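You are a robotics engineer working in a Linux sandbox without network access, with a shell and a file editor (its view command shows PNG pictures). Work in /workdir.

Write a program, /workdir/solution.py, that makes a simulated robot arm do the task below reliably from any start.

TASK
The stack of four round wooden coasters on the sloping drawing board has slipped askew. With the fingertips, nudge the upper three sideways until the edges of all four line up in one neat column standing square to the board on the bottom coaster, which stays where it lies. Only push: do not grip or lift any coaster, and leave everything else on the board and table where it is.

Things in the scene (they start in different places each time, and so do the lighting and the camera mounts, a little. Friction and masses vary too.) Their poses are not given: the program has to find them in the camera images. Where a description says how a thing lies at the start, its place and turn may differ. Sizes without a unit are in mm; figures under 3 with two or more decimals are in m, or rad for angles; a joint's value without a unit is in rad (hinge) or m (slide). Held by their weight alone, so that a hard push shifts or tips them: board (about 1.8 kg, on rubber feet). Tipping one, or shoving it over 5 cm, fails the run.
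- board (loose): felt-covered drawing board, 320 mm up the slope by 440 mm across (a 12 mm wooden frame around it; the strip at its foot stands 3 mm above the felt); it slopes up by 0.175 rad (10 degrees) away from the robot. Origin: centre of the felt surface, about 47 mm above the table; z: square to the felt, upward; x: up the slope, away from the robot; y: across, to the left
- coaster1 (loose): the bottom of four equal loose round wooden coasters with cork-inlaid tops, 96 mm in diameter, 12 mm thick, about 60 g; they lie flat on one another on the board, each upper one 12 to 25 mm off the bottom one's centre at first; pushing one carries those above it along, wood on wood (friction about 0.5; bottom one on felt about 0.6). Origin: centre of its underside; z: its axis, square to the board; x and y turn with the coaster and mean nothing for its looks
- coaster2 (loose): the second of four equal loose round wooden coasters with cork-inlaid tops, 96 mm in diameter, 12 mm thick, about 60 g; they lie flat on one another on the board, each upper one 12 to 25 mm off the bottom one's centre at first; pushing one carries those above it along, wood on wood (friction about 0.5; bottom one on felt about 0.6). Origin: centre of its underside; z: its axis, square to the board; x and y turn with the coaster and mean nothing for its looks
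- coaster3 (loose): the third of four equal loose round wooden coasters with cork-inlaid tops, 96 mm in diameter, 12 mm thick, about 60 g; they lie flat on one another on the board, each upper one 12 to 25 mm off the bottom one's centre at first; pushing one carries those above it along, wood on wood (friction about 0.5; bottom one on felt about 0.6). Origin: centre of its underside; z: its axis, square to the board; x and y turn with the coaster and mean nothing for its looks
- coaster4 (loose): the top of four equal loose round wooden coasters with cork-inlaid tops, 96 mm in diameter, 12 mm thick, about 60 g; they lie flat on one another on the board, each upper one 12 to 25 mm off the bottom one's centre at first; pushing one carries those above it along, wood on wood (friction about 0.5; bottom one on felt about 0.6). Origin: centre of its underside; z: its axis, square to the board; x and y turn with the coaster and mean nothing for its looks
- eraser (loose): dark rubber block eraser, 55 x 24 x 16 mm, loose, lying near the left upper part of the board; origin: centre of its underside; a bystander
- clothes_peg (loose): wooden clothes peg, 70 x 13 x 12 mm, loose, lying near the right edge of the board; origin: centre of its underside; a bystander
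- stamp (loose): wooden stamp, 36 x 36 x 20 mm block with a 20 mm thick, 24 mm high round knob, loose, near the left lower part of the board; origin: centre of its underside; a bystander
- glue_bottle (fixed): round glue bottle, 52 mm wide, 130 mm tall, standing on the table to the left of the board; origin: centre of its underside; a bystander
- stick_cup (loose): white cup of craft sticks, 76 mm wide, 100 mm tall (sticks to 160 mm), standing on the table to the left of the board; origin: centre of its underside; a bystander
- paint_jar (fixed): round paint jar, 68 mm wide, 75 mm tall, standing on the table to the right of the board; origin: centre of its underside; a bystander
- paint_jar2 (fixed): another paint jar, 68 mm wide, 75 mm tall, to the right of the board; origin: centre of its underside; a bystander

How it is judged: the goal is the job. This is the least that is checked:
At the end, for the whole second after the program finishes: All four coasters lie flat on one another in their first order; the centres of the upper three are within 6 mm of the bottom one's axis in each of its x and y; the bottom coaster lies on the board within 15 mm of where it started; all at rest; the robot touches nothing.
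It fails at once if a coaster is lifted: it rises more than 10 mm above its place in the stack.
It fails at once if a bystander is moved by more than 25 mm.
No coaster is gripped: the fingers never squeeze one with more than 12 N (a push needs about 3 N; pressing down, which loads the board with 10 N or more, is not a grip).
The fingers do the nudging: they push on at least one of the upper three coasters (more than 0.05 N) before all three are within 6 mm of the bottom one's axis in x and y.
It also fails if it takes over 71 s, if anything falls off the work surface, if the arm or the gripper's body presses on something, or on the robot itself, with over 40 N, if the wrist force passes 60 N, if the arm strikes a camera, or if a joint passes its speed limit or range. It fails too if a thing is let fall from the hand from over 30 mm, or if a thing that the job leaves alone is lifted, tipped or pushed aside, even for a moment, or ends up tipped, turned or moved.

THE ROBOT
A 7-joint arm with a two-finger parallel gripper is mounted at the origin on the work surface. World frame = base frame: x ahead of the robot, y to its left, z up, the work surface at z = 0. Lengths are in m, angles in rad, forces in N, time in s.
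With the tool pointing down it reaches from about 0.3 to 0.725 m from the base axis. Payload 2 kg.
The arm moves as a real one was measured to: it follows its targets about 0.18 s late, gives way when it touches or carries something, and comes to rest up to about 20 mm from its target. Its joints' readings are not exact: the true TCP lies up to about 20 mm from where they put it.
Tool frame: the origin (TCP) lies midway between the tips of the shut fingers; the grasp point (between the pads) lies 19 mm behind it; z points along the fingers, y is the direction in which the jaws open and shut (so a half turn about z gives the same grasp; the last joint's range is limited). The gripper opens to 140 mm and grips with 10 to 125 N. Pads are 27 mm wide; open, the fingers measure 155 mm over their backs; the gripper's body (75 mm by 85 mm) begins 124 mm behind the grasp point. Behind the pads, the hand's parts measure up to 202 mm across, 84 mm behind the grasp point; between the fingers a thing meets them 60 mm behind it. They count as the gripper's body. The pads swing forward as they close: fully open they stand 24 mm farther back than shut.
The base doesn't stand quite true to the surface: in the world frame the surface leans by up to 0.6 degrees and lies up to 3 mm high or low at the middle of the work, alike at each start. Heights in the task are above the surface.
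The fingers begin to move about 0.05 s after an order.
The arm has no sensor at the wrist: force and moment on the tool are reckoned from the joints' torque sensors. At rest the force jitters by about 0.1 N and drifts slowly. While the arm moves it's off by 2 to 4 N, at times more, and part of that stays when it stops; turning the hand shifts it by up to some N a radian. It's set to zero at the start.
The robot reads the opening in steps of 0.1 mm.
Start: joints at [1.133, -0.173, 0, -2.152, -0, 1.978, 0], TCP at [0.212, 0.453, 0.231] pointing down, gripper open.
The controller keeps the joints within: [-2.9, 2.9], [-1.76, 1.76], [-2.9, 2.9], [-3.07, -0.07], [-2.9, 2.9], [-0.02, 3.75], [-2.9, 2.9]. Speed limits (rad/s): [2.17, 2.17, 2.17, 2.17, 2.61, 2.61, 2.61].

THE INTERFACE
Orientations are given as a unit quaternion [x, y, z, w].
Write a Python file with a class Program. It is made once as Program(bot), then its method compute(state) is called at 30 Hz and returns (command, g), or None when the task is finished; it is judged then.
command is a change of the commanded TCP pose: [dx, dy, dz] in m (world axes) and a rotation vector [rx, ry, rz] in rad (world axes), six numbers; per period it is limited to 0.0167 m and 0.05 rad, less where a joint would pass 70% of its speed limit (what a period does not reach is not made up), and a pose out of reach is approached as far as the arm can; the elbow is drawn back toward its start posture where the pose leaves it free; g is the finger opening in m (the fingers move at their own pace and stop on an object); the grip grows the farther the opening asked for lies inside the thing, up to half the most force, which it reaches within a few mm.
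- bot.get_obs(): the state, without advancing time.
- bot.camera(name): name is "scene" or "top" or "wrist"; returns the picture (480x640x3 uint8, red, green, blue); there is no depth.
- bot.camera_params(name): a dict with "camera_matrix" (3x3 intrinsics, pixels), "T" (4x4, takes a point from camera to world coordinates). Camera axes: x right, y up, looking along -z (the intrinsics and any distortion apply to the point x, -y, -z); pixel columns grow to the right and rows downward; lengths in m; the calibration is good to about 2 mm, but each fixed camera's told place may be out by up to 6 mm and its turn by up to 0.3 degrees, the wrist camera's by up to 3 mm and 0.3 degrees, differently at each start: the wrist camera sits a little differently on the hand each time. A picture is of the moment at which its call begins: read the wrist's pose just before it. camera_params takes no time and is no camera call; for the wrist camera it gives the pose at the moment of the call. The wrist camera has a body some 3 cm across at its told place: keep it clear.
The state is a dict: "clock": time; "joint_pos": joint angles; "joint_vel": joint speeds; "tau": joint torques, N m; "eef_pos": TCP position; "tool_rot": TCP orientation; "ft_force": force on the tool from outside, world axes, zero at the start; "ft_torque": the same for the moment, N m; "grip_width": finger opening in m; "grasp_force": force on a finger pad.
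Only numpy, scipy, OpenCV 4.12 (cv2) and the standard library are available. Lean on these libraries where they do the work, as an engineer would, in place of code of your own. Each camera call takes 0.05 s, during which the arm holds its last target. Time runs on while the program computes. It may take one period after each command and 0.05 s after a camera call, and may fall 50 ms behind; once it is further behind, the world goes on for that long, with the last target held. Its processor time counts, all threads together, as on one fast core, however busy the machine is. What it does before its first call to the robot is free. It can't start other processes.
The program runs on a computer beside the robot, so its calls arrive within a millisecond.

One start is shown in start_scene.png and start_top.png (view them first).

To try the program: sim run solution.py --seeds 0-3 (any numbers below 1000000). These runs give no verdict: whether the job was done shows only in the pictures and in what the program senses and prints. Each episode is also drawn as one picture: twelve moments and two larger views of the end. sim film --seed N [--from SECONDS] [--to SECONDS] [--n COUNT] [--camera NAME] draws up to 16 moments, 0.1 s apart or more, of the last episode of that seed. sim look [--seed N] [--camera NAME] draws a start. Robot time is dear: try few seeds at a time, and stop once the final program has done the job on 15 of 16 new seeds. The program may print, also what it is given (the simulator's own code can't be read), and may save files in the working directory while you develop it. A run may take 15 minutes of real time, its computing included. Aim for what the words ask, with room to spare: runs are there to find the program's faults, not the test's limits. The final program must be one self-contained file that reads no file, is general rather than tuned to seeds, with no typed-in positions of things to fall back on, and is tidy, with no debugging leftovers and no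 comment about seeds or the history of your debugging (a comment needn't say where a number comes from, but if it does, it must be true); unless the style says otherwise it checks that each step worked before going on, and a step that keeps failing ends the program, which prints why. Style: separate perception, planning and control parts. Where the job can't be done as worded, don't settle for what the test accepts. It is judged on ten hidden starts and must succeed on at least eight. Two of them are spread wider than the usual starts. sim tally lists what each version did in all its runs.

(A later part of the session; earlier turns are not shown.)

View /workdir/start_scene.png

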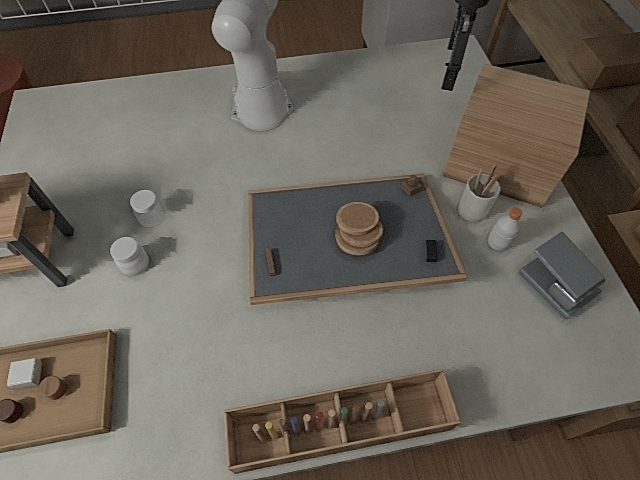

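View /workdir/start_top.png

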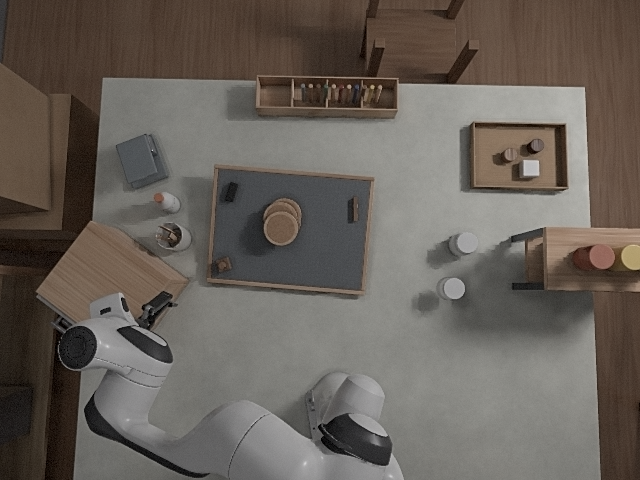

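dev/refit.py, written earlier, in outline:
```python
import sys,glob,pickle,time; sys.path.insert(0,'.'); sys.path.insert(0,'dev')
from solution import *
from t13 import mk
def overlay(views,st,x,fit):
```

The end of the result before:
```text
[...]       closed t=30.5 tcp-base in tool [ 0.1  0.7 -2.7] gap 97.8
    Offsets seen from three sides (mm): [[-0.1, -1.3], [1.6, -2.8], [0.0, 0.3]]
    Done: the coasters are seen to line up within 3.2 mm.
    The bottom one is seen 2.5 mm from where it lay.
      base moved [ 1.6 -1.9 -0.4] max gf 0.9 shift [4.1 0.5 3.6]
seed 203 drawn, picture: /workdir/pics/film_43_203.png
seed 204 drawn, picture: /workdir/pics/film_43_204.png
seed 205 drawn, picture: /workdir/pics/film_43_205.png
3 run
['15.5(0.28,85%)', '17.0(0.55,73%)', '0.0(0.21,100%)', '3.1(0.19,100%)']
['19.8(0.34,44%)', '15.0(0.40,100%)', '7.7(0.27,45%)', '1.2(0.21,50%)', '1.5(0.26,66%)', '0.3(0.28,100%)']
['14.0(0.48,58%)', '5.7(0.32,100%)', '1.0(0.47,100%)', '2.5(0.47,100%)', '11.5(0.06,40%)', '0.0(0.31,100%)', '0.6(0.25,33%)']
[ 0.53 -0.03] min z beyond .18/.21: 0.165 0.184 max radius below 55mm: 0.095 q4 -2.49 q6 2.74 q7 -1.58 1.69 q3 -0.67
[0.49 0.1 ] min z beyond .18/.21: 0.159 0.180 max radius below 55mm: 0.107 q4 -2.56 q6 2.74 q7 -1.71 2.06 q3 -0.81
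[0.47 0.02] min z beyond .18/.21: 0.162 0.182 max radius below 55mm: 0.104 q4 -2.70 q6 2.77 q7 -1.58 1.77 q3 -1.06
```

```bash
cd /workdir; cat > dev/bias.py <<'E'
import sys; sys.path.insert(0,'dev')
from refit import *
F=sorted(glob.glob('data/r_*'))
for k,f in enumerate(F[1:],1):
    log,views,stacks,extra=pickle.load(open(f,'rb')); views=[v for v in views if v[0]=='wrist']; S=[mk(v) for v in views]; sh=find_camera_shift(S[:4])
    if len(S)<6: continue
    cl=[log[i+1][0] for i in range(1,len(log)-1) if log[i][3]==OPEN and log[i-1][3]<.099]; out=[]
    for v,s in zip(views[4:],S[4:]):
        t=v[1]['clock']; c=[x for x in cl if x['clock']<t]
        if not c or s.tool[:3,2]@stacks[1][1][:,2]>-.99: continue
        st=[x for x in stacks if x[0]<=t+1][-1]; st=Stack(stacks[1][1],stacks[1][3],st[2])
        fit=OutlineFit([s.corrected(sh)],st,True); b=fit.descend(fit.descend(fit.pack(st.offsets),1,'soft_l1').x,1,'cauchy'); o,bs=fit.unpack(b.x)
        top=st.base+st.axes@(np.r_[o[3],48]+bs[0])/1000
        if t-c[-1]['clock']>3: 
            out.append('| final(board) %s'%((top-st.base)@st.axes*1000-[0,0,48])); continue
        for x in (c[-2:] if not st.offsets.any() else c[-1:]):
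            R=Rotation.from_quat(x['tool_rot']).as_matrix(); ang=np.degrees(np.arctan2(*(R[:,0]@st.axes)[1::-1]))
            out.append('%4.0f:%5.1f'%(ang,(top-x['eef_pos'])@R[:,1]*1000))
    print(k,sh*1000,*out)
E
python3 dev/bias.py
```

```text
1 [-2.6  2.4  1.4]  -15:  0.1    0:  0.0  -90: -0.3 | final(board) [-0.8 -0.6  0.1]
2 [-1.2 -0.2  2.4]   60:  0.8  -60:  1.4   -1:  2.9  -90:  0.4 | final(board) [ 0.1 -2.8  0.2]
4 [2.1 2.6 0.7]  -10:  0.4   -0:  0.6  -90: -0.5 | final(board) [ 0.4 -1.6 -0.3]
5 [-0.7  0.9  2.6]   -0:  2.4  -90: -0.8 | final(board) [ 0.1 -1.6 -0.9]
6 [-0.5  2.6  3.8]   45:  1.5  105:  0.0   -0:  2.5  -90: -0.1 | final(board) [-0.3 -3.2  0.2]
7 [-0.2  3.1  2.4]    6:  1.3    0:  0.6  -90:  0.3 | final(board) [-1.4 -1.7  0. ]
8 [-1.4 -0.2  0.7]  -55:  0.0 | final(board) [ -7.7 -15.6   0. ]    0:  2.7  -90: -0.1 | final(board) [ 0.3 -2.7 -0. ]
9 [-0.9  1.   2.2]   55:  1.2    0:  2.9  -90:  0.2 | final(board) [-0.5 -3.7  2. ]
10 [0.7 1.4 3.8]   -0:  0.5  -90: -0.3 | final(board) [-0.1 -0.5  0.1]
11 [0.2 3.6 3.1]   -0:  0.8  -90: -0.6 | final(board) [ 0.5 -0.3 -0. ]
12 [-2.6  3.1  0.9]   -0:  0.6  -90: -0.7 | final(board) [-0.2 -0.  -0.3]
13 [-1.4  2.4  2.4]  -70:  1.5 | final(board) [ -5.4 -15.4  -1. ]    0:  2.6  -90:  0.9 | final(board) [-1.6 -3.  -0.3]
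14 [-1.7  2.1  2.9]   70:  0.9    0: -7.3  -90:  0.2 | final(board) [-0.2  6.9  1.2]  -90: -0.0
15 [-1.7  2.1  2.9]   55:  1.1  -55:  1.4   -0:  2.6  -90: -0.0 | final(board) [ 0.1 -3.5  1.1]
16 [-0.9  1.   2.2]   55:  1.1  -50:  1.5   -0:  2.5  -90:  0.1 | final(board) [ 0.1 -3.   1.8]
17 [-0.5  2.6  3.8]   90:  0.7   30:  1.6   -1:  1.5  -90: -0.2 | final(board) [ 0.2 -2.6  0. ]
18 [4.1 0.5 3.6]    0:  1.0   -0:  2.7  -90:  0.0 | final(board) [ 1.2 -1.6  0.3]
19 [-0.9  0.9  0.9]   50:  1.5  125: -0.1   -0:  1.7  -90: -0.6 | final(board) [ 1.  -2.6  1. ]
20 [-1.2  2.1 -0.9]    0:  1.7  -90: -0.1 | final(board) [-0.4 -2.9 -0.1]
```

```bash
cd /workdir && cat solution.py
```

```text
"""Square up a slipped stack of four coasters on a sloping board.

The open jaws are lowered round the stack, square to the board and centred on the
bottom coaster, and narrowed, at most to a gap 1.5 mm wider than a coaster.  Each finger
pushes in whatever sticks out on its side; no coaster is ever held between the two.

Sliding coasters also drift downhill and roll off the pads, which can topple a ragged
stack.  So each large nudge is chosen with a model of that drift and followed by a fresh
look.  Once the stack is compact, the jaws stay down and finish along and across the slope.

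Parts: perception (pictures to geometry), planning (geometry to poses), control (poses
to commands) and the task sequence.
"""
from collections import deque
from dataclasses import dataclass, replace

import cv2
import numpy as np
from scipy.linalg import block_diag
from scipy.ndimage import gaussian_filter1d, map_coordinates
from scipy.optimize import least_squares
from scipy.spatial.transform import Rotation

# The scene (m, rad).
SLOPE = 0.175
FELT_HEIGHT = 0.047
FELT_SIZE = (0.320, 0.440)
FRAME_WIDTH = 0.012
RADIUS = 0.048
THICKNESS = 0.012
COUNT = 4
STACK_HEIGHT = COUNT * THICKNESS

# The robot.
PERIOD = 1 / 30
OPEN = 0.140
PAD_HALF_WIDTH = 0.0135
PAD_THICKNESS = 0.0075
OPEN_SETBACK = 0.024        # the open fingertips stand this far behind the TCP

# The job.
PLAY = 0.00075              # left between each pad and a lined-up stack
RISE_PER_GAP = 0.38         # how far the pads swing forward for each mm the jaws close
TIP_LOW = 0.010             # heights of the open fingertips above the felt
TIP_GATE = STACK_HEIGHT + 0.010
TIP_HOVER = 0.105
ACROSS_SLOPE = 0.0          # turns of the hand at which the jaws close in these directions
ALONG_SLOPE = np.pi / 2
NEAT = 0.0035               # largest offset of a coaster that counts as lined up
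DEEP_PUSH = 0.008           # a push this long may leave a coaster out to the side
TIME_LIMIT = 71.0
ROUND_TIME = 23.0           # time needed for a round of nudges
EXTRA_TIME = 12.0           # for two more nudges and a look from above
SURVEY_TIME = 13.0          # for a look from three sides


class StepFailed(Exception):
    """A step did not do what it should; the message says why."""


# ---------------------------------------------------------------- perception

@dataclass
class View:
    """A picture with its camera's intrinsics and pose."""
    image: np.ndarray
    matrix: np.ndarray
    pose: np.ndarray

    def project(self, points):
        cam = (points - self.pose[:3, 3]) @ self.pose[:3, :3]
        return cam[..., :2] / cam[..., 2:] * [-1, 1] * np.diag(self.matrix)[:2] + self.matrix[:2, 2]

    def directions(self, pixels):
        xy = (pixels - self.matrix[:2, 2]) / np.diag(self.matrix)[:2] * [1, -1]
        return np.c_[xy, -np.ones(len(xy))] @ self.pose[:3, :3].T


@dataclass
class Stack:
    """The stack as last seen."""
    axes: np.ndarray        # the board's axes, as columns
    base: np.ndarray        # centre of the bottom coaster's underside, world frame
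    offsets: np.ndarray     # each coaster's centre from the bottom one's, in the board's x and y

    @property
    def normal(self):
        return self.axes[:, 2]

    @property
    def worst_offset(self):
        return np.linalg.norm(self.offsets, axis=1).max()


def sample(image, pixels):
    return map_coordinates(image, [pixels[..., 1], pixels[..., 0]], order=1, mode="nearest")


def woodness(image):
    """Red over blue, nearly independent of the light: high on wood and cork, low on felt."""
    rgb = cv2.GaussianBlur(image.astype(np.float32), (0, 0), 0.8)
    return (rgb[..., 0] - rgb[..., 2]) / (rgb[..., 0] + rgb[..., 2] + 10)


def board_axes(yaw):
    return Rotation.from_euler("ZY", [yaw, -SLOPE]).as_matrix()


def match_on_plane(view, channel, template, origin, axes, half_size, cell):
    """Score and place of a template's best match on the plane through origin."""
    x, y = (np.arange(-half, half + cell / 2, cell) for half in half_size)
    grid = origin + x[:, None, None] * axes[:, 0] + y[None, :, None] * axes[:, 1]
    flat = cv2.remap(channel, view.project(grid).astype(np.float32), None, cv2.INTER_LINEAR)
    _, score, _, (col, row) = cv2.minMaxLoc(cv2.matchTemplate(flat, template, cv2.TM_CCOEFF_NORMED))
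    return score, grid[row + template.shape[0] // 2, col + template.shape[1] // 2]


def find_stack_roughly(view):
    """Find the board by its wooden frame in the top picture, then the stack on it."""
    wood = woodness(view.image)
    strips = np.minimum(cv2.morphologyEx(wood, cv2.MORPH_TOPHAT, np.ones((13, 13))), 0.07)
    cell = 0.004
    strip = round(FRAME_WIDTH / cell)
    felt = np.zeros([round(size / cell) + 1 for size in FELT_SIZE], np.float32)
    frame = np.pad(np.pad(felt, strip, constant_values=1), strip)

    eye = view.pose[:3, 3]
    centre, yaw = view.directions(view.matrix[None, :2, 2])[0] + eye, 0.0
    for span, step, half_size in ((0.8, 0.04, (0.45, 0.65)), (0.04, 0.008, (0.22, 0.28))):
        centre = eye + (centre - eye) * (FELT_HEIGHT - eye[2]) / (centre[2] - eye[2])
        matches = [(*match_on_plane(view, strips, frame, centre, board_axes(turn), half_size, cell), turn)
                   for turn in yaw + np.arange(-span, span + step / 2, step)]
        score, centre, yaw = max(matches, key=lambda match: match[0])
    if score < 0.35:
        raise StepFailed("the board is not to be seen in the top picture")

    axes = board_axes(yaw)
    size = 2 * round(1.15 * RADIUS / cell) + 1
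    disc = np.pad(cv2.getStructuringElement(cv2.MORPH_ELLIPSE, (size, size)), 3).astype(np.float32)
    lift = axes[:, 2] * STACK_HEIGHT / 2
    score, middle = match_on_plane(view, wood, disc, centre + lift, axes, np.divide(FELT_SIZE, 2), cell)
    if score < 0.5:
        raise StepFailed("no stack is to be seen on the board")
    return Stack(axes, middle - lift, np.zeros((COUNT, 2)))


def find_camera_shift(shots):
    """The wrist camera's true place less its told one, in the tool frame.

    The edges of the open pads are fitted to the mean of the pictures, in which the
    fingers stay sharp while the backgrounds blend.
    """
    grey = np.mean([np.log(shot.view.image.mean(axis=2) + 10) for shot in shots], axis=0)
    grey = cv2.GaussianBlur(grey, (0, 0), 0.8)
    near, far, inner, outer = -PAD_HALF_WIDTH, PAD_HALF_WIDTH, OPEN / 2, OPEN / 2 + PAD_THICKNESS
    tip, back = -OPEN_SETBACK, -OPEN_SETBACK - 0.025
    corners = np.array([[near, outer, back], [near, outer, tip], [near, inner, tip],
                        [far, inner, tip], [far, inner, back]])
    view = shots[0].view
    in_tool = View(None, view.matrix, np.linalg.inv(shots[0].tool) @ view.pose)

    points, outward = [], []
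    for side in (1, -1):
        pad = corners * [1, side, 1]
        for start, end, count in zip(pad, pad[1:], (8, 6, 16, 8)):
            du, dv = in_tool.project(end) - in_tool.project(start)
            points.extend(start + np.linspace(0.15, 0.85, count)[:, None] * (end - start))
            outward.extend([side * np.array([dv, -du]) / np.hypot(du, dv)] * count)
    points, outward = np.array(points), np.array(outward)

    shift = np.zeros(3)
    for span, steps in ((0.005, 15), (0.0007, 7)):
        shifts = shift + span * (np.indices((steps,) * 3).reshape(3, -1).T * 2 / (steps - 1) - 1)
        pixels = in_tool.project(points - shifts[:, None])
        contrast = (sample(grey, pixels + outward) - sample(grey, pixels - outward)).mean(axis=1)
        shift = shifts[contrast.argmax()]
    if contrast.max() < 0.08:
        raise StepFailed("the fingertips are not to be seen in the wrist pictures")
    return shift


def stack_outline(view, stack, count=160):
    """Points on the stack's outline against the felt, in pixels."""
    middle = stack.base + stack.normal * STACK_HEIGHT / 2
    centre = view.project(middle)
    scale = view.matrix[0, 0] / np.linalg.norm(middle - view.pose[:3, 3])
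    left, top = np.maximum(centre - 0.11 * scale, 0).astype(int)
    right, bottom = (centre + 0.11 * scale).astype(int)
    wood = np.clip((woodness(view.image)[top:bottom, left:right] + 0.15) * 600, 0, 255)
    split, _ = cv2.threshold(wood.astype(np.uint8), 0, 1, cv2.THRESH_OTSU)
    felt = np.median(wood[wood <= split])
    mask = (wood > felt + 0.75 * (split - felt)).astype(np.uint8)       # glare pales the wood
    size = 2 * int(0.012 * scale) + 1
    mask = cv2.morphologyEx(mask, cv2.MORPH_OPEN, cv2.getStructuringElement(cv2.MORPH_ELLIPSE, (size, size)))
    contours, _ = cv2.findContours(mask, cv2.RETR_EXTERNAL, cv2.CHAIN_APPROX_NONE, offset=(left, top))
    around = [c for c in contours if cv2.pointPolygonTest(c, tuple(centre), False) > 0]
    if not around:
        raise StepFailed("the stack is not where expected in the wrist picture")

    # Move each point along its normal to where the colour changes fastest.
    points = gaussian_filter1d(around[0][:, 0].astype(float), 3, axis=0, mode="wrap")
    tangent = np.roll(points, -1, axis=0) - np.roll(points, 1, axis=0)
    normal = tangent[:, ::-1] * [-1, 1] / np.linalg.norm(tangent, axis=1, keepdims=True)
    along = np.linspace(-4, 4, 33)
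    colour = cv2.GaussianBlur(view.image[..., 0].astype(np.float32) - view.image[..., 2], (0, 0), 1.0)
    profile = sample(colour, points[:, None] + along[:, None] * normal[:, None])
    fall = -np.gradient(gaussian_filter1d(profile, 1.5, axis=0, mode="wrap"), axis=1)
    weight = np.maximum(fall - 0.6 * fall.max(axis=1, keepdims=True), 1e-9)
    points += (weight @ along / weight.sum(axis=1))[:, None] * normal
    return points[np.linspace(0, len(points), count, endpoint=False).astype(int)]


class OutlineFit:
    """Fits four stacked discs to the stack's outlines in several views.

    Every ray through an outline must graze the stack.  The unknowns, in mm, are the upper
    coasters' offsets and, since the arm's readings err differently at each pose, the
    place of the stack's base in each view.  Views from afar count for less.
    """
    UPPER = 2 * (COUNT - 1)

    def __init__(self, views, stack, anchored):
        self.stack, self.views, self.anchored = stack, len(views), anchored
        eyes, slopes, owner = [], [], []
        for index, view in enumerate(views):
            rays = view.directions(stack_outline(view, stack)) @ stack.axes
            slopes.append(rays[:, :2] / -rays[:, 2:])
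            eyes += [1000 * (view.pose[:3, 3] - stack.base) @ stack.axes] * len(rays)
            owner += [index] * len(rays)
        self.eyes, self.slopes, self.owner = np.array(eyes), np.vstack(slopes), np.array(owner)
        self.weights = np.minimum(450 / np.linalg.norm(self.eyes, axis=1), 1)

        # Priors: a hidden coaster is where it was expected, and the views roughly agree,
        # or, if anchored, the base has stayed in its known place.
        agreement = 2 * np.eye(self.views) if anchored else 0.05 * (np.eye(self.views) - 1 / self.views)
        self.prior = block_diag(0.05 * np.eye(self.UPPER), np.kron(agreement, np.eye(3)))
        self.expected = self.pack(stack.offsets)

    def pack(self, offsets):
        return np.r_[1000 * offsets[1:].ravel(), np.zeros(3 * self.views)]

    def unpack(self, x):
        return np.r_[0, 0, x[:self.UPPER]].reshape(-1, 2), x[self.UPPER:].reshape(-1, 3)

    def graze(self, x, stride):
        """For each ray: the nearest coaster and the vector from its axis to the ray."""
        offsets, bases = self.unpack(x)
        eyes, slopes = (self.eyes - bases[self.owner])[::stride], self.slopes[::stride, None]
        half = 500 * THICKNESS
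        drop = eyes[:, 2:] - half * (2 * np.arange(COUNT) + 1)
        apart = eyes[:, None, :2] + slopes * drop[..., None] - offsets
        further = np.clip(-(apart * slopes).sum(axis=2) / (slopes ** 2).sum(axis=2), -half, half)
        apart += further[..., None] * slopes
        nearest = (apart ** 2).sum(axis=2).argmin(axis=1)
        return nearest, apart[np.arange(len(apart)), nearest]

    def residuals(self, x, stride):
        miss = np.linalg.norm(self.graze(x, stride)[1], axis=1) - 1000 * RADIUS
        return np.r_[self.weights[::stride] * miss, self.prior @ (x - self.expected)]

    def jacobian(self, x, stride):
        nearest, apart = self.graze(x, stride)
        inward = -apart * (self.weights[::stride] / np.linalg.norm(apart, axis=1))[:, None]
        rows = np.arange(len(apart))
        by_offset, by_base = np.zeros((len(rows), COUNT, 2)), np.zeros((len(rows), self.views, 3))
        by_offset[rows, nearest] = inward
        by_base[rows, self.owner[::stride]] = np.c_[inward, (inward * self.slopes[::stride]).sum(axis=1)]
        return np.vstack([np.c_[by_offset[:, 1:].reshape(len(rows), -1), by_base.reshape(len(rows), -1)],
                          self.prior])

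    def descend(self, x, stride, loss):
        return least_squares(self.residuals, x, self.jacobian, args=(stride,), loss=loss,
                             f_scale=0.5, ftol=1e-3, max_nfev=25)

    def explained(self, x):
        """Which outline points the stack accounts for."""
        return np.abs(self.residuals(x, 1)[:len(self.owner)]) < 1.0

    def without_guesswork(self, x):
        """Put each coaster back where it was expected unless the outline speaks against that."""
        needed = self.explained(x).sum() - 2
        for start in range(0, self.UPPER, 2):
            trial = x.copy()
            trial[start:start + 2] = self.expected[start:start + 2]
            if self.explained(trial).sum() >= needed:
                x = trial
        return x

    def solve(self, tries, scatter):
        """The best fit from guesses scattered about the expected offsets, placed as in the last view."""
        guesses = self.stack.offsets + np.random.default_rng(0).normal(0, scatter, (tries, COUNT, 2))
        rough = [self.descend(self.pack(offsets), 4, "soft_l1") for offsets in (self.stack.offsets, *guesses)]
        rough.sort(key=lambda fit: fit.cost)
        best = min((self.descend(fit.x, 1, "cauchy") for fit in rough[:4]), key=lambda fit: fit.cost)
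        shares = self.explained(best.x).reshape(self.views, -1).mean(axis=1)
        if shares.mean() < 0.7 or shares.min() < 0.4:
            raise StepFailed(f"four stacked coasters explain only {shares.min():.0%} of the outline seen")
        offsets, bases = self.unpack((self.without_guesswork(best.x) if self.anchored else best.x) / 1000)
        return Stack(self.stack.axes, self.stack.base + self.stack.axes @ bases[-1], offsets)


@dataclass
class Shot:
    """A wrist picture with the tool's pose at that moment."""
    view: View
    tool: np.ndarray

    def corrected(self, camera_shift):
        pose = self.view.pose.copy()
        pose[:3, 3] += self.tool[:3, :3] @ camera_shift
        return View(self.view.image, self.view.matrix, pose)


def measure_stack(views, stack):
    """Find the base and all offsets from several sides."""
    return OutlineFit(views, stack, anchored=False).solve(tries=40, scatter=0.012)
< truncated lines 317-433 >
...he jaws, does not endanger the stack and leaves it most compact."""
    offsets = as_complex(stack.offsets)
    turns, plays = (grid.ravel() for grid in np.meshgrid(np.radians(np.arange(-90, 90, 5)),
                                                         PLAY + np.linspace(0, 0.018, 7)))
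    outcomes, worst, slid = predict_nudges(offsets, turns, plays, drift=0.5, veer=0.7)
    for drift in (0.2, 0.9):            # the friction is not known
        worst = np.maximum(worst, predict_nudges(offsets, turns, plays, drift, veer=1.3)[1])
    reach = np.abs(outcomes).max(axis=1)
    clearance = OPEN / 2 - RADIUS - np.ptp((offsets / np.exp(1j * turns)[:, None]).imag, axis=1) / 2
    still_to_cross = np.abs(np.diff(outcomes.imag)).sum(axis=1)     # these slides will bring more drift
    cost = (reach + np.abs(outcomes).mean(axis=1) + 0.5 * still_to_cross
            + 3 * np.maximum(worst - max(overhang(offsets), 0.034), 0)
            + np.maximum(0.006 - clearance, 0) + 10 * np.maximum(0.003 - clearance, 0))
    best = cost.argmin()
    turn, play, outcome = turns[best], plays[best], outcomes[best]
    doubt = 0.006 + slid[best] * (0.15 + 0.25 * abs(np.cos(turn)))
    finish = plan_finish(outcome, turn, play) if reach[best] + doubt < OPEN / 2 - RADIUS else []
    return Nudge(turn, play, np.c_[outcome.real, outcome.imag], finish)


def plan_entry(stack, turn):
    """Where to lower the jaws: midway across the stack, and off to one end if it is wide.

    Returns the shift from the bottom coaster's axis and the pads' clearance there.
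    """
    jaws = as_complex(stack.offsets) / np.exp(1j * turn)
    across = (jaws.imag.min() + jaws.imag.max()) / 2

    def clearance(along):
        beside = np.maximum(np.abs(jaws.real - along) - PAD_HALF_WIDTH, 0)
        return np.hypot(beside, OPEN / 2 - np.abs(jaws.imag - across)).min() - RADIUS

    along = max(np.linspace(-0.06, 0.06, 25), key=lambda s: min(clearance(s), 0.006) - 0.01 * abs(s))
    return (along, across), clearance(along)


# ------------------------------------------------------------------- control

class Arm:
    """Leads the tool along a reference pose; motions are generators, one period a step.

    Joint friction stops the arm short of its target, so the command is corrected by
    feedback on the gap between the measured pose and a suitably late copy of the reference.
    """
    GAIN_P, GAIN_I, GAIN_D = 0.9, 4.2, 0.06
    WEIGHT = np.repeat([1.0, 0.5], 3)
    ERROR_CAP = np.repeat([0.006, 0.02], 3)
    TRIM_CAP = np.repeat([0.04, 0.2], 3)
    STEP_CAP = (0.0165, 0.049)

    def __init__(self, state):
        self.sense(state)
        self.reference = self.commanded = self.expected = self.pose
        self.history = deque([self.pose] * 4, maxlen=4)
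        self.error, self.trim, self.correction = np.zeros((3, 6))
        self.precise = False        # the feedback rests during fast moves
        self.opening = OPEN
        self.free_force = None      # the force reading in free air, while contact is watched for

    def sense(self, state):
        self.state = state
        self.pose = Pose(np.array(state["eef_pos"]), Rotation.from_quat(state["tool_rot"]))

    def command(self):
        self.expected = self.expected.plus(0.3 * self.history[0].minus(self.expected))
        self.history.append(self.reference)
        error = np.clip(self.expected.minus(self.pose), -self.ERROR_CAP, self.ERROR_CAP) * self.WEIGHT
        rate, self.error = (error - self.error) / PERIOD, error
        if self.precise:
            self.trim = np.clip(self.trim + self.GAIN_I * PERIOD * error, -self.TRIM_CAP, self.TRIM_CAP)
            self.correction = self.trim + self.GAIN_P * error + self.GAIN_D * rate
        step = self.reference.plus(self.correction).minus(self.commanded)
        step /= max(1, *np.linalg.norm(step.reshape(2, 3), axis=1) / self.STEP_CAP)
        self.commanded = self.commanded.plus(step)
        return step, self.opening

    def tick(self):
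        """Let one period pass; near the stack, stop at any force well beyond a push."""
        yield
        if self.free_force is not None:
            force = np.linalg.norm(self.state["ft_force"] - self.free_force)
            if force > 15:
                raise StepFailed(f"the hand met something with {force:.0f} N")
            if self.state["grasp_force"] > 7:
                raise StepFailed(f"a pad is pressed with {self.state['grasp_force']:.0f} N")

    def wait(self, seconds):
        for _ in range(round(seconds / PERIOD)):
            yield from self.tick()

    def move(self, goal, speed, turn_rate=1.0, arch=0.0, precise=True):
        """Move smoothly to the goal within the given peak speeds, arching upward on the way."""
        start, way = self.reference, goal.minus(self.reference)
        seconds = 1.5 * max(np.linalg.norm(way[:3]) / speed, np.linalg.norm(way[3:]) / turn_rate, 0.1)
        self.precise = precise
        for time in np.linspace(0, 1, round(seconds / PERIOD) + 1)[1:]:
            done = time * time * (3 - 2 * time)
            self.reference = start.plus(done * way + [0, 0, 4 * arch * done * (1 - done), 0, 0, 0])
            yield from self.tick()

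    def settle(self, sideways, lengthways, timeout=4.0):
        """Wait until the tool stays this near the reference, across its fingers and along them."""
        self.precise, steady = True, 0
        for _ in range(round(timeout / PERIOD)):
            off, twist = self.reference.rotation.inv().apply(self.reference.minus(self.pose).reshape(2, 3))
            near = np.hypot(*off[:2]) < sideways and abs(off[2]) < lengthways and np.linalg.norm(twist) < 0.04
            steady = steady + 1 if near else 0
            if steady >= 3:
                return
            yield from self.tick()
        raise StepFailed(f"the arm stays {1000 * np.linalg.norm(off):.0f} mm off its target")

    def open_jaws(self):
        self.opening = OPEN
        for _ in range(round(2 / PERIOD)):
            if self.state["grip_width"] > OPEN - 0.002:
                return
            yield from self.tick()
        raise StepFailed("the jaws do not open")

    def nudge(self, centred, play):
        """Narrow the jaws about the centred pose, leaving this play on each side of a coaster.

        Closing pads swing down and would tip an overhanging coaster, so the hand rises
        and the jaws close only as far as it has risen.  They also hold back while the
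        hand is off centre, so as not to shove the bottom coaster.

        Returns how far each pad moved after a push was first felt.
        """
        _, across, down = centred.rotation.as_matrix().T
        final_gap = 2 * (RADIUS + play)
        height = RISE_PER_GAP * (OPEN - final_gap) + 0.0015
        rise = self.move(Pose(centred.position - height * down, centred.rotation), speed=0.015)
        pushed = 0.0
        for _ in range(round(5 / PERIOD)):
            to_go = self.state["grip_width"] - final_gap
            if self.state["grasp_force"] > 0.02:
                pushed = max(pushed, to_go / 2)
            if to_go < 0.0004:
                return pushed
            off = self.pose.position - centred.position
            gap = max(final_gap, OPEN + off @ down / RISE_PER_GAP, final_gap + 2 * (abs(off @ across) - 0.001))
            self.opening = np.clip(gap, self.opening - 0.05 * PERIOD, self.opening)
            next(rise, None)
            yield from self.tick()
        raise StepFailed(f"the jaws stopped at {1000 * self.state['grip_width']:.0f} mm")


# ---------------------------------------------------------------------- task

class Program:
    def __init__(self, bot):
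        self.bot = bot
        self.arm = None
        self.steps = self.run()
        self.stack = None
        self.turn = 0.0             # of the hand about the board's normal
        self.camera_shift = None

    def compute(self, state):
        self.arm = self.arm or Arm(state)
        self.arm.sense(state)
        try:
            next(self.steps)
        except StopIteration:
            return None
        return self.arm.command()

    def view(self, name):
        params = self.bot.camera_params(name)
        return View(self.bot.camera(name), np.array(params["camera_matrix"]), np.array(params["T"]))

    def shoot(self):
        state = self.bot.get_obs()
        tool = np.eye(4)
        tool[:3, :3], tool[:3, 3] = Rotation.from_quat(state["tool_rot"]).as_matrix(), state["eef_pos"]
        return Shot(self.view("wrist"), tool)

    def run(self):
        try:
            yield from self.square_up()
        except StepFailed as failure:
            print(f"Giving up: {failure}.")

    def time_left(self):
        return TIME_LIMIT - self.arm.state["clock"]

    def square_up(self):
        self.stack = find_stack_roughly(self.view("top"))
        yield from self.observe(self.survey(arch=0.06, fixed_views=[self.view("scene")]))
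        first_base = self.stack.base
        finished, failures = False, 0
        while not finished or self.stack.worst_offset > NEAT:
            if self.time_left() < ROUND_TIME:
                raise StepFailed(f"a coaster is still {1000 * self.stack.worst_offset:.1f} mm out and time is short")
            try:
                finished = yield from self.nudge_round()
            except StepFailed as failure:
                print(f"Round broken off: {failure}.")
                finished, failures = False, failures + 1
            yield from self.withdraw()
            if failures >= 3:
                raise StepFailed("the nudging keeps failing")
            thorough = finished and self.time_left() > SURVEY_TIME
            yield from self.observe(self.survey() if thorough else self.look())
        print(f"Done: the coasters are seen to line up within {1000 * self.stack.worst_offset:.1f} mm.")
        if thorough:
            moved = np.linalg.norm((self.stack.base - first_base) @ self.stack.axes[:, :2])
            print(f"The bottom one is seen {1000 * moved:.1f} mm from where it lay.")

    def travel(self, pose, arch=0.0):
        yield from self.arm.move(pose, speed=0.25, turn_rate=1.05, arch=arch, precise=False)

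    def shoot_from(self, pose, arch=0.0):
        yield from self.travel(pose, arch)
        yield from self.arm.wait(0.55)
        return self.shoot()

    def observe(self, first_try):
        """Run a way of looking at the stack; if it fails, look once more from other angles."""
        try:
            yield from first_try
        except StepFailed as failure:
            if self.time_left() < SURVEY_TIME:
                raise
            print(f"Looking again: {failure}.")
            yield from self.survey(lean=0.45)

    def survey(self, lean=0.57, arch=0.0, fixed_views=()):
        """Look from the left, from above and from the right, and measure all four coasters.

        The view from above places the stack for the jaws.  It is taken before the right
        one, which swings the elbow out of its working posture and so alters the arm's error.
        """
        here = self.shoot()
        camera_in_tool = (np.linalg.inv(here.tool) @ here.view.pose)[:3, 3]
        self.turn = middle_turn(self.stack)
        left = yield from self.shoot_from(side_view_pose(self.stack, -1, lean, camera_in_tool), arch)
        above = yield from self.shoot_from(jaw_pose(self.stack, self.turn, TIP_HOVER))
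        right = yield from self.shoot_from(side_view_pose(self.stack, 1, lean, camera_in_tool))
        yield from self.travel(jaw_pose(self.stack, self.turn, TIP_HOVER))
        if self.camera_shift is None:
            self.camera_shift = find_camera_shift([here, left, above, right])
        wrist_views = [shot.corrected(self.camera_shift) for shot in (left, right, above)]
        self.stack = measure_stack([*fixed_views, *wrist_views], self.stack)
        self.report("three sides")

    def look(self):
        """Look straight down from the hover and update the upper coasters."""
        yield from self.arm.wait(0.4)
        self.stack = track_stack(self.shoot().corrected(self.camera_shift), self.stack)
        self.report("above")

    def report(self, seen_from):
        print(f"Offsets seen from {seen_from} (mm):", np.round(1000 * self.stack.offsets[1:], 1).tolist())

    def nudge_round(self):
        """Lower the open jaws round the stack and nudge it; returns whether it was also finished."""
        arm = self.arm
        nudge = plan_nudge(self.stack)
        turn = nearest_like_turn(self.stack, nudge.turn, self.turn)
        shift, clearance = plan_entry(self.stack, turn)
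        if clearance < 0.004:
            raise StepFailed("the stack is too wide for the jaws")
        self.turn = turn
        yield from arm.move(jaw_pose(self.stack, turn, TIP_HOVER, shift), speed=0.2, turn_rate=1.3)
        yield from arm.move(jaw_pose(self.stack, turn, TIP_GATE, shift), speed=0.06)
        yield from arm.settle(sideways=max(0.002, clearance - 0.007), lengthways=0.008)

        arm.free_force = np.array(arm.state["ft_force"])
        slant = 0.15 * abs(shift[0])        # keeps the tips off the felt, as the hand dips when it slides in
        yield from arm.move(jaw_pose(self.stack, turn, TIP_LOW + slant, shift), speed=0.05)
        yield from arm.move(jaw_pose(self.stack, turn, TIP_LOW, (0.0, shift[1])), speed=0.035)
        yield from self.push(nudge.play)
        self.stack = replace(self.stack, offsets=nudge.outcome)
        if not nudge.finish:
            return False

        pushed = yield from self.turn_and_push(nudge.finish)
        while pushed > DEEP_PUSH and self.time_left() > EXTRA_TIME:
            pushed = yield from self.turn_and_push([ACROSS_SLOPE, ALONG_SLOPE])
        self.stack = replace(self.stack, offsets=np.zeros((COUNT, 2)))
        return True

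    def turn_and_push(self, turns):
        """Nudge fully at each turn without lifting the jaws; returns the length of the last push."""
        pushed = 0.0
        for turn in turns:
            self.turn = nearest_like_turn(self.stack, turn, self.turn)
            yield from self.arm.move(jaw_pose(self.stack, self.turn, TIP_LOW), speed=0.025, turn_rate=1.35)
            pushed = yield from self.push(PLAY)
        return pushed

    def push(self, play):
        """One nudge at the present turn, ending with the jaws open; returns the length of the push."""
        yield from self.arm.settle(sideways=0.003, lengthways=0.002)
        pushed = yield from self.arm.nudge(jaw_pose(self.stack, self.turn, TIP_LOW), play)
        yield from self.arm.open_jaws()
        return pushed

    def withdraw(self):
        """Open the jaws and lift them straight off the stack."""
        arm = self.arm
        arm.free_force = None
        yield from arm.open_jaws()
        above = jaw_pose(self.stack, self.turn, TIP_HOVER)
        lift = (above.position - arm.reference.position) @ self.stack.normal
        yield from arm.move(arm.reference.plus(np.r_[lift * self.stack.normal, 0, 0, 0]), speed=0.1)
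```

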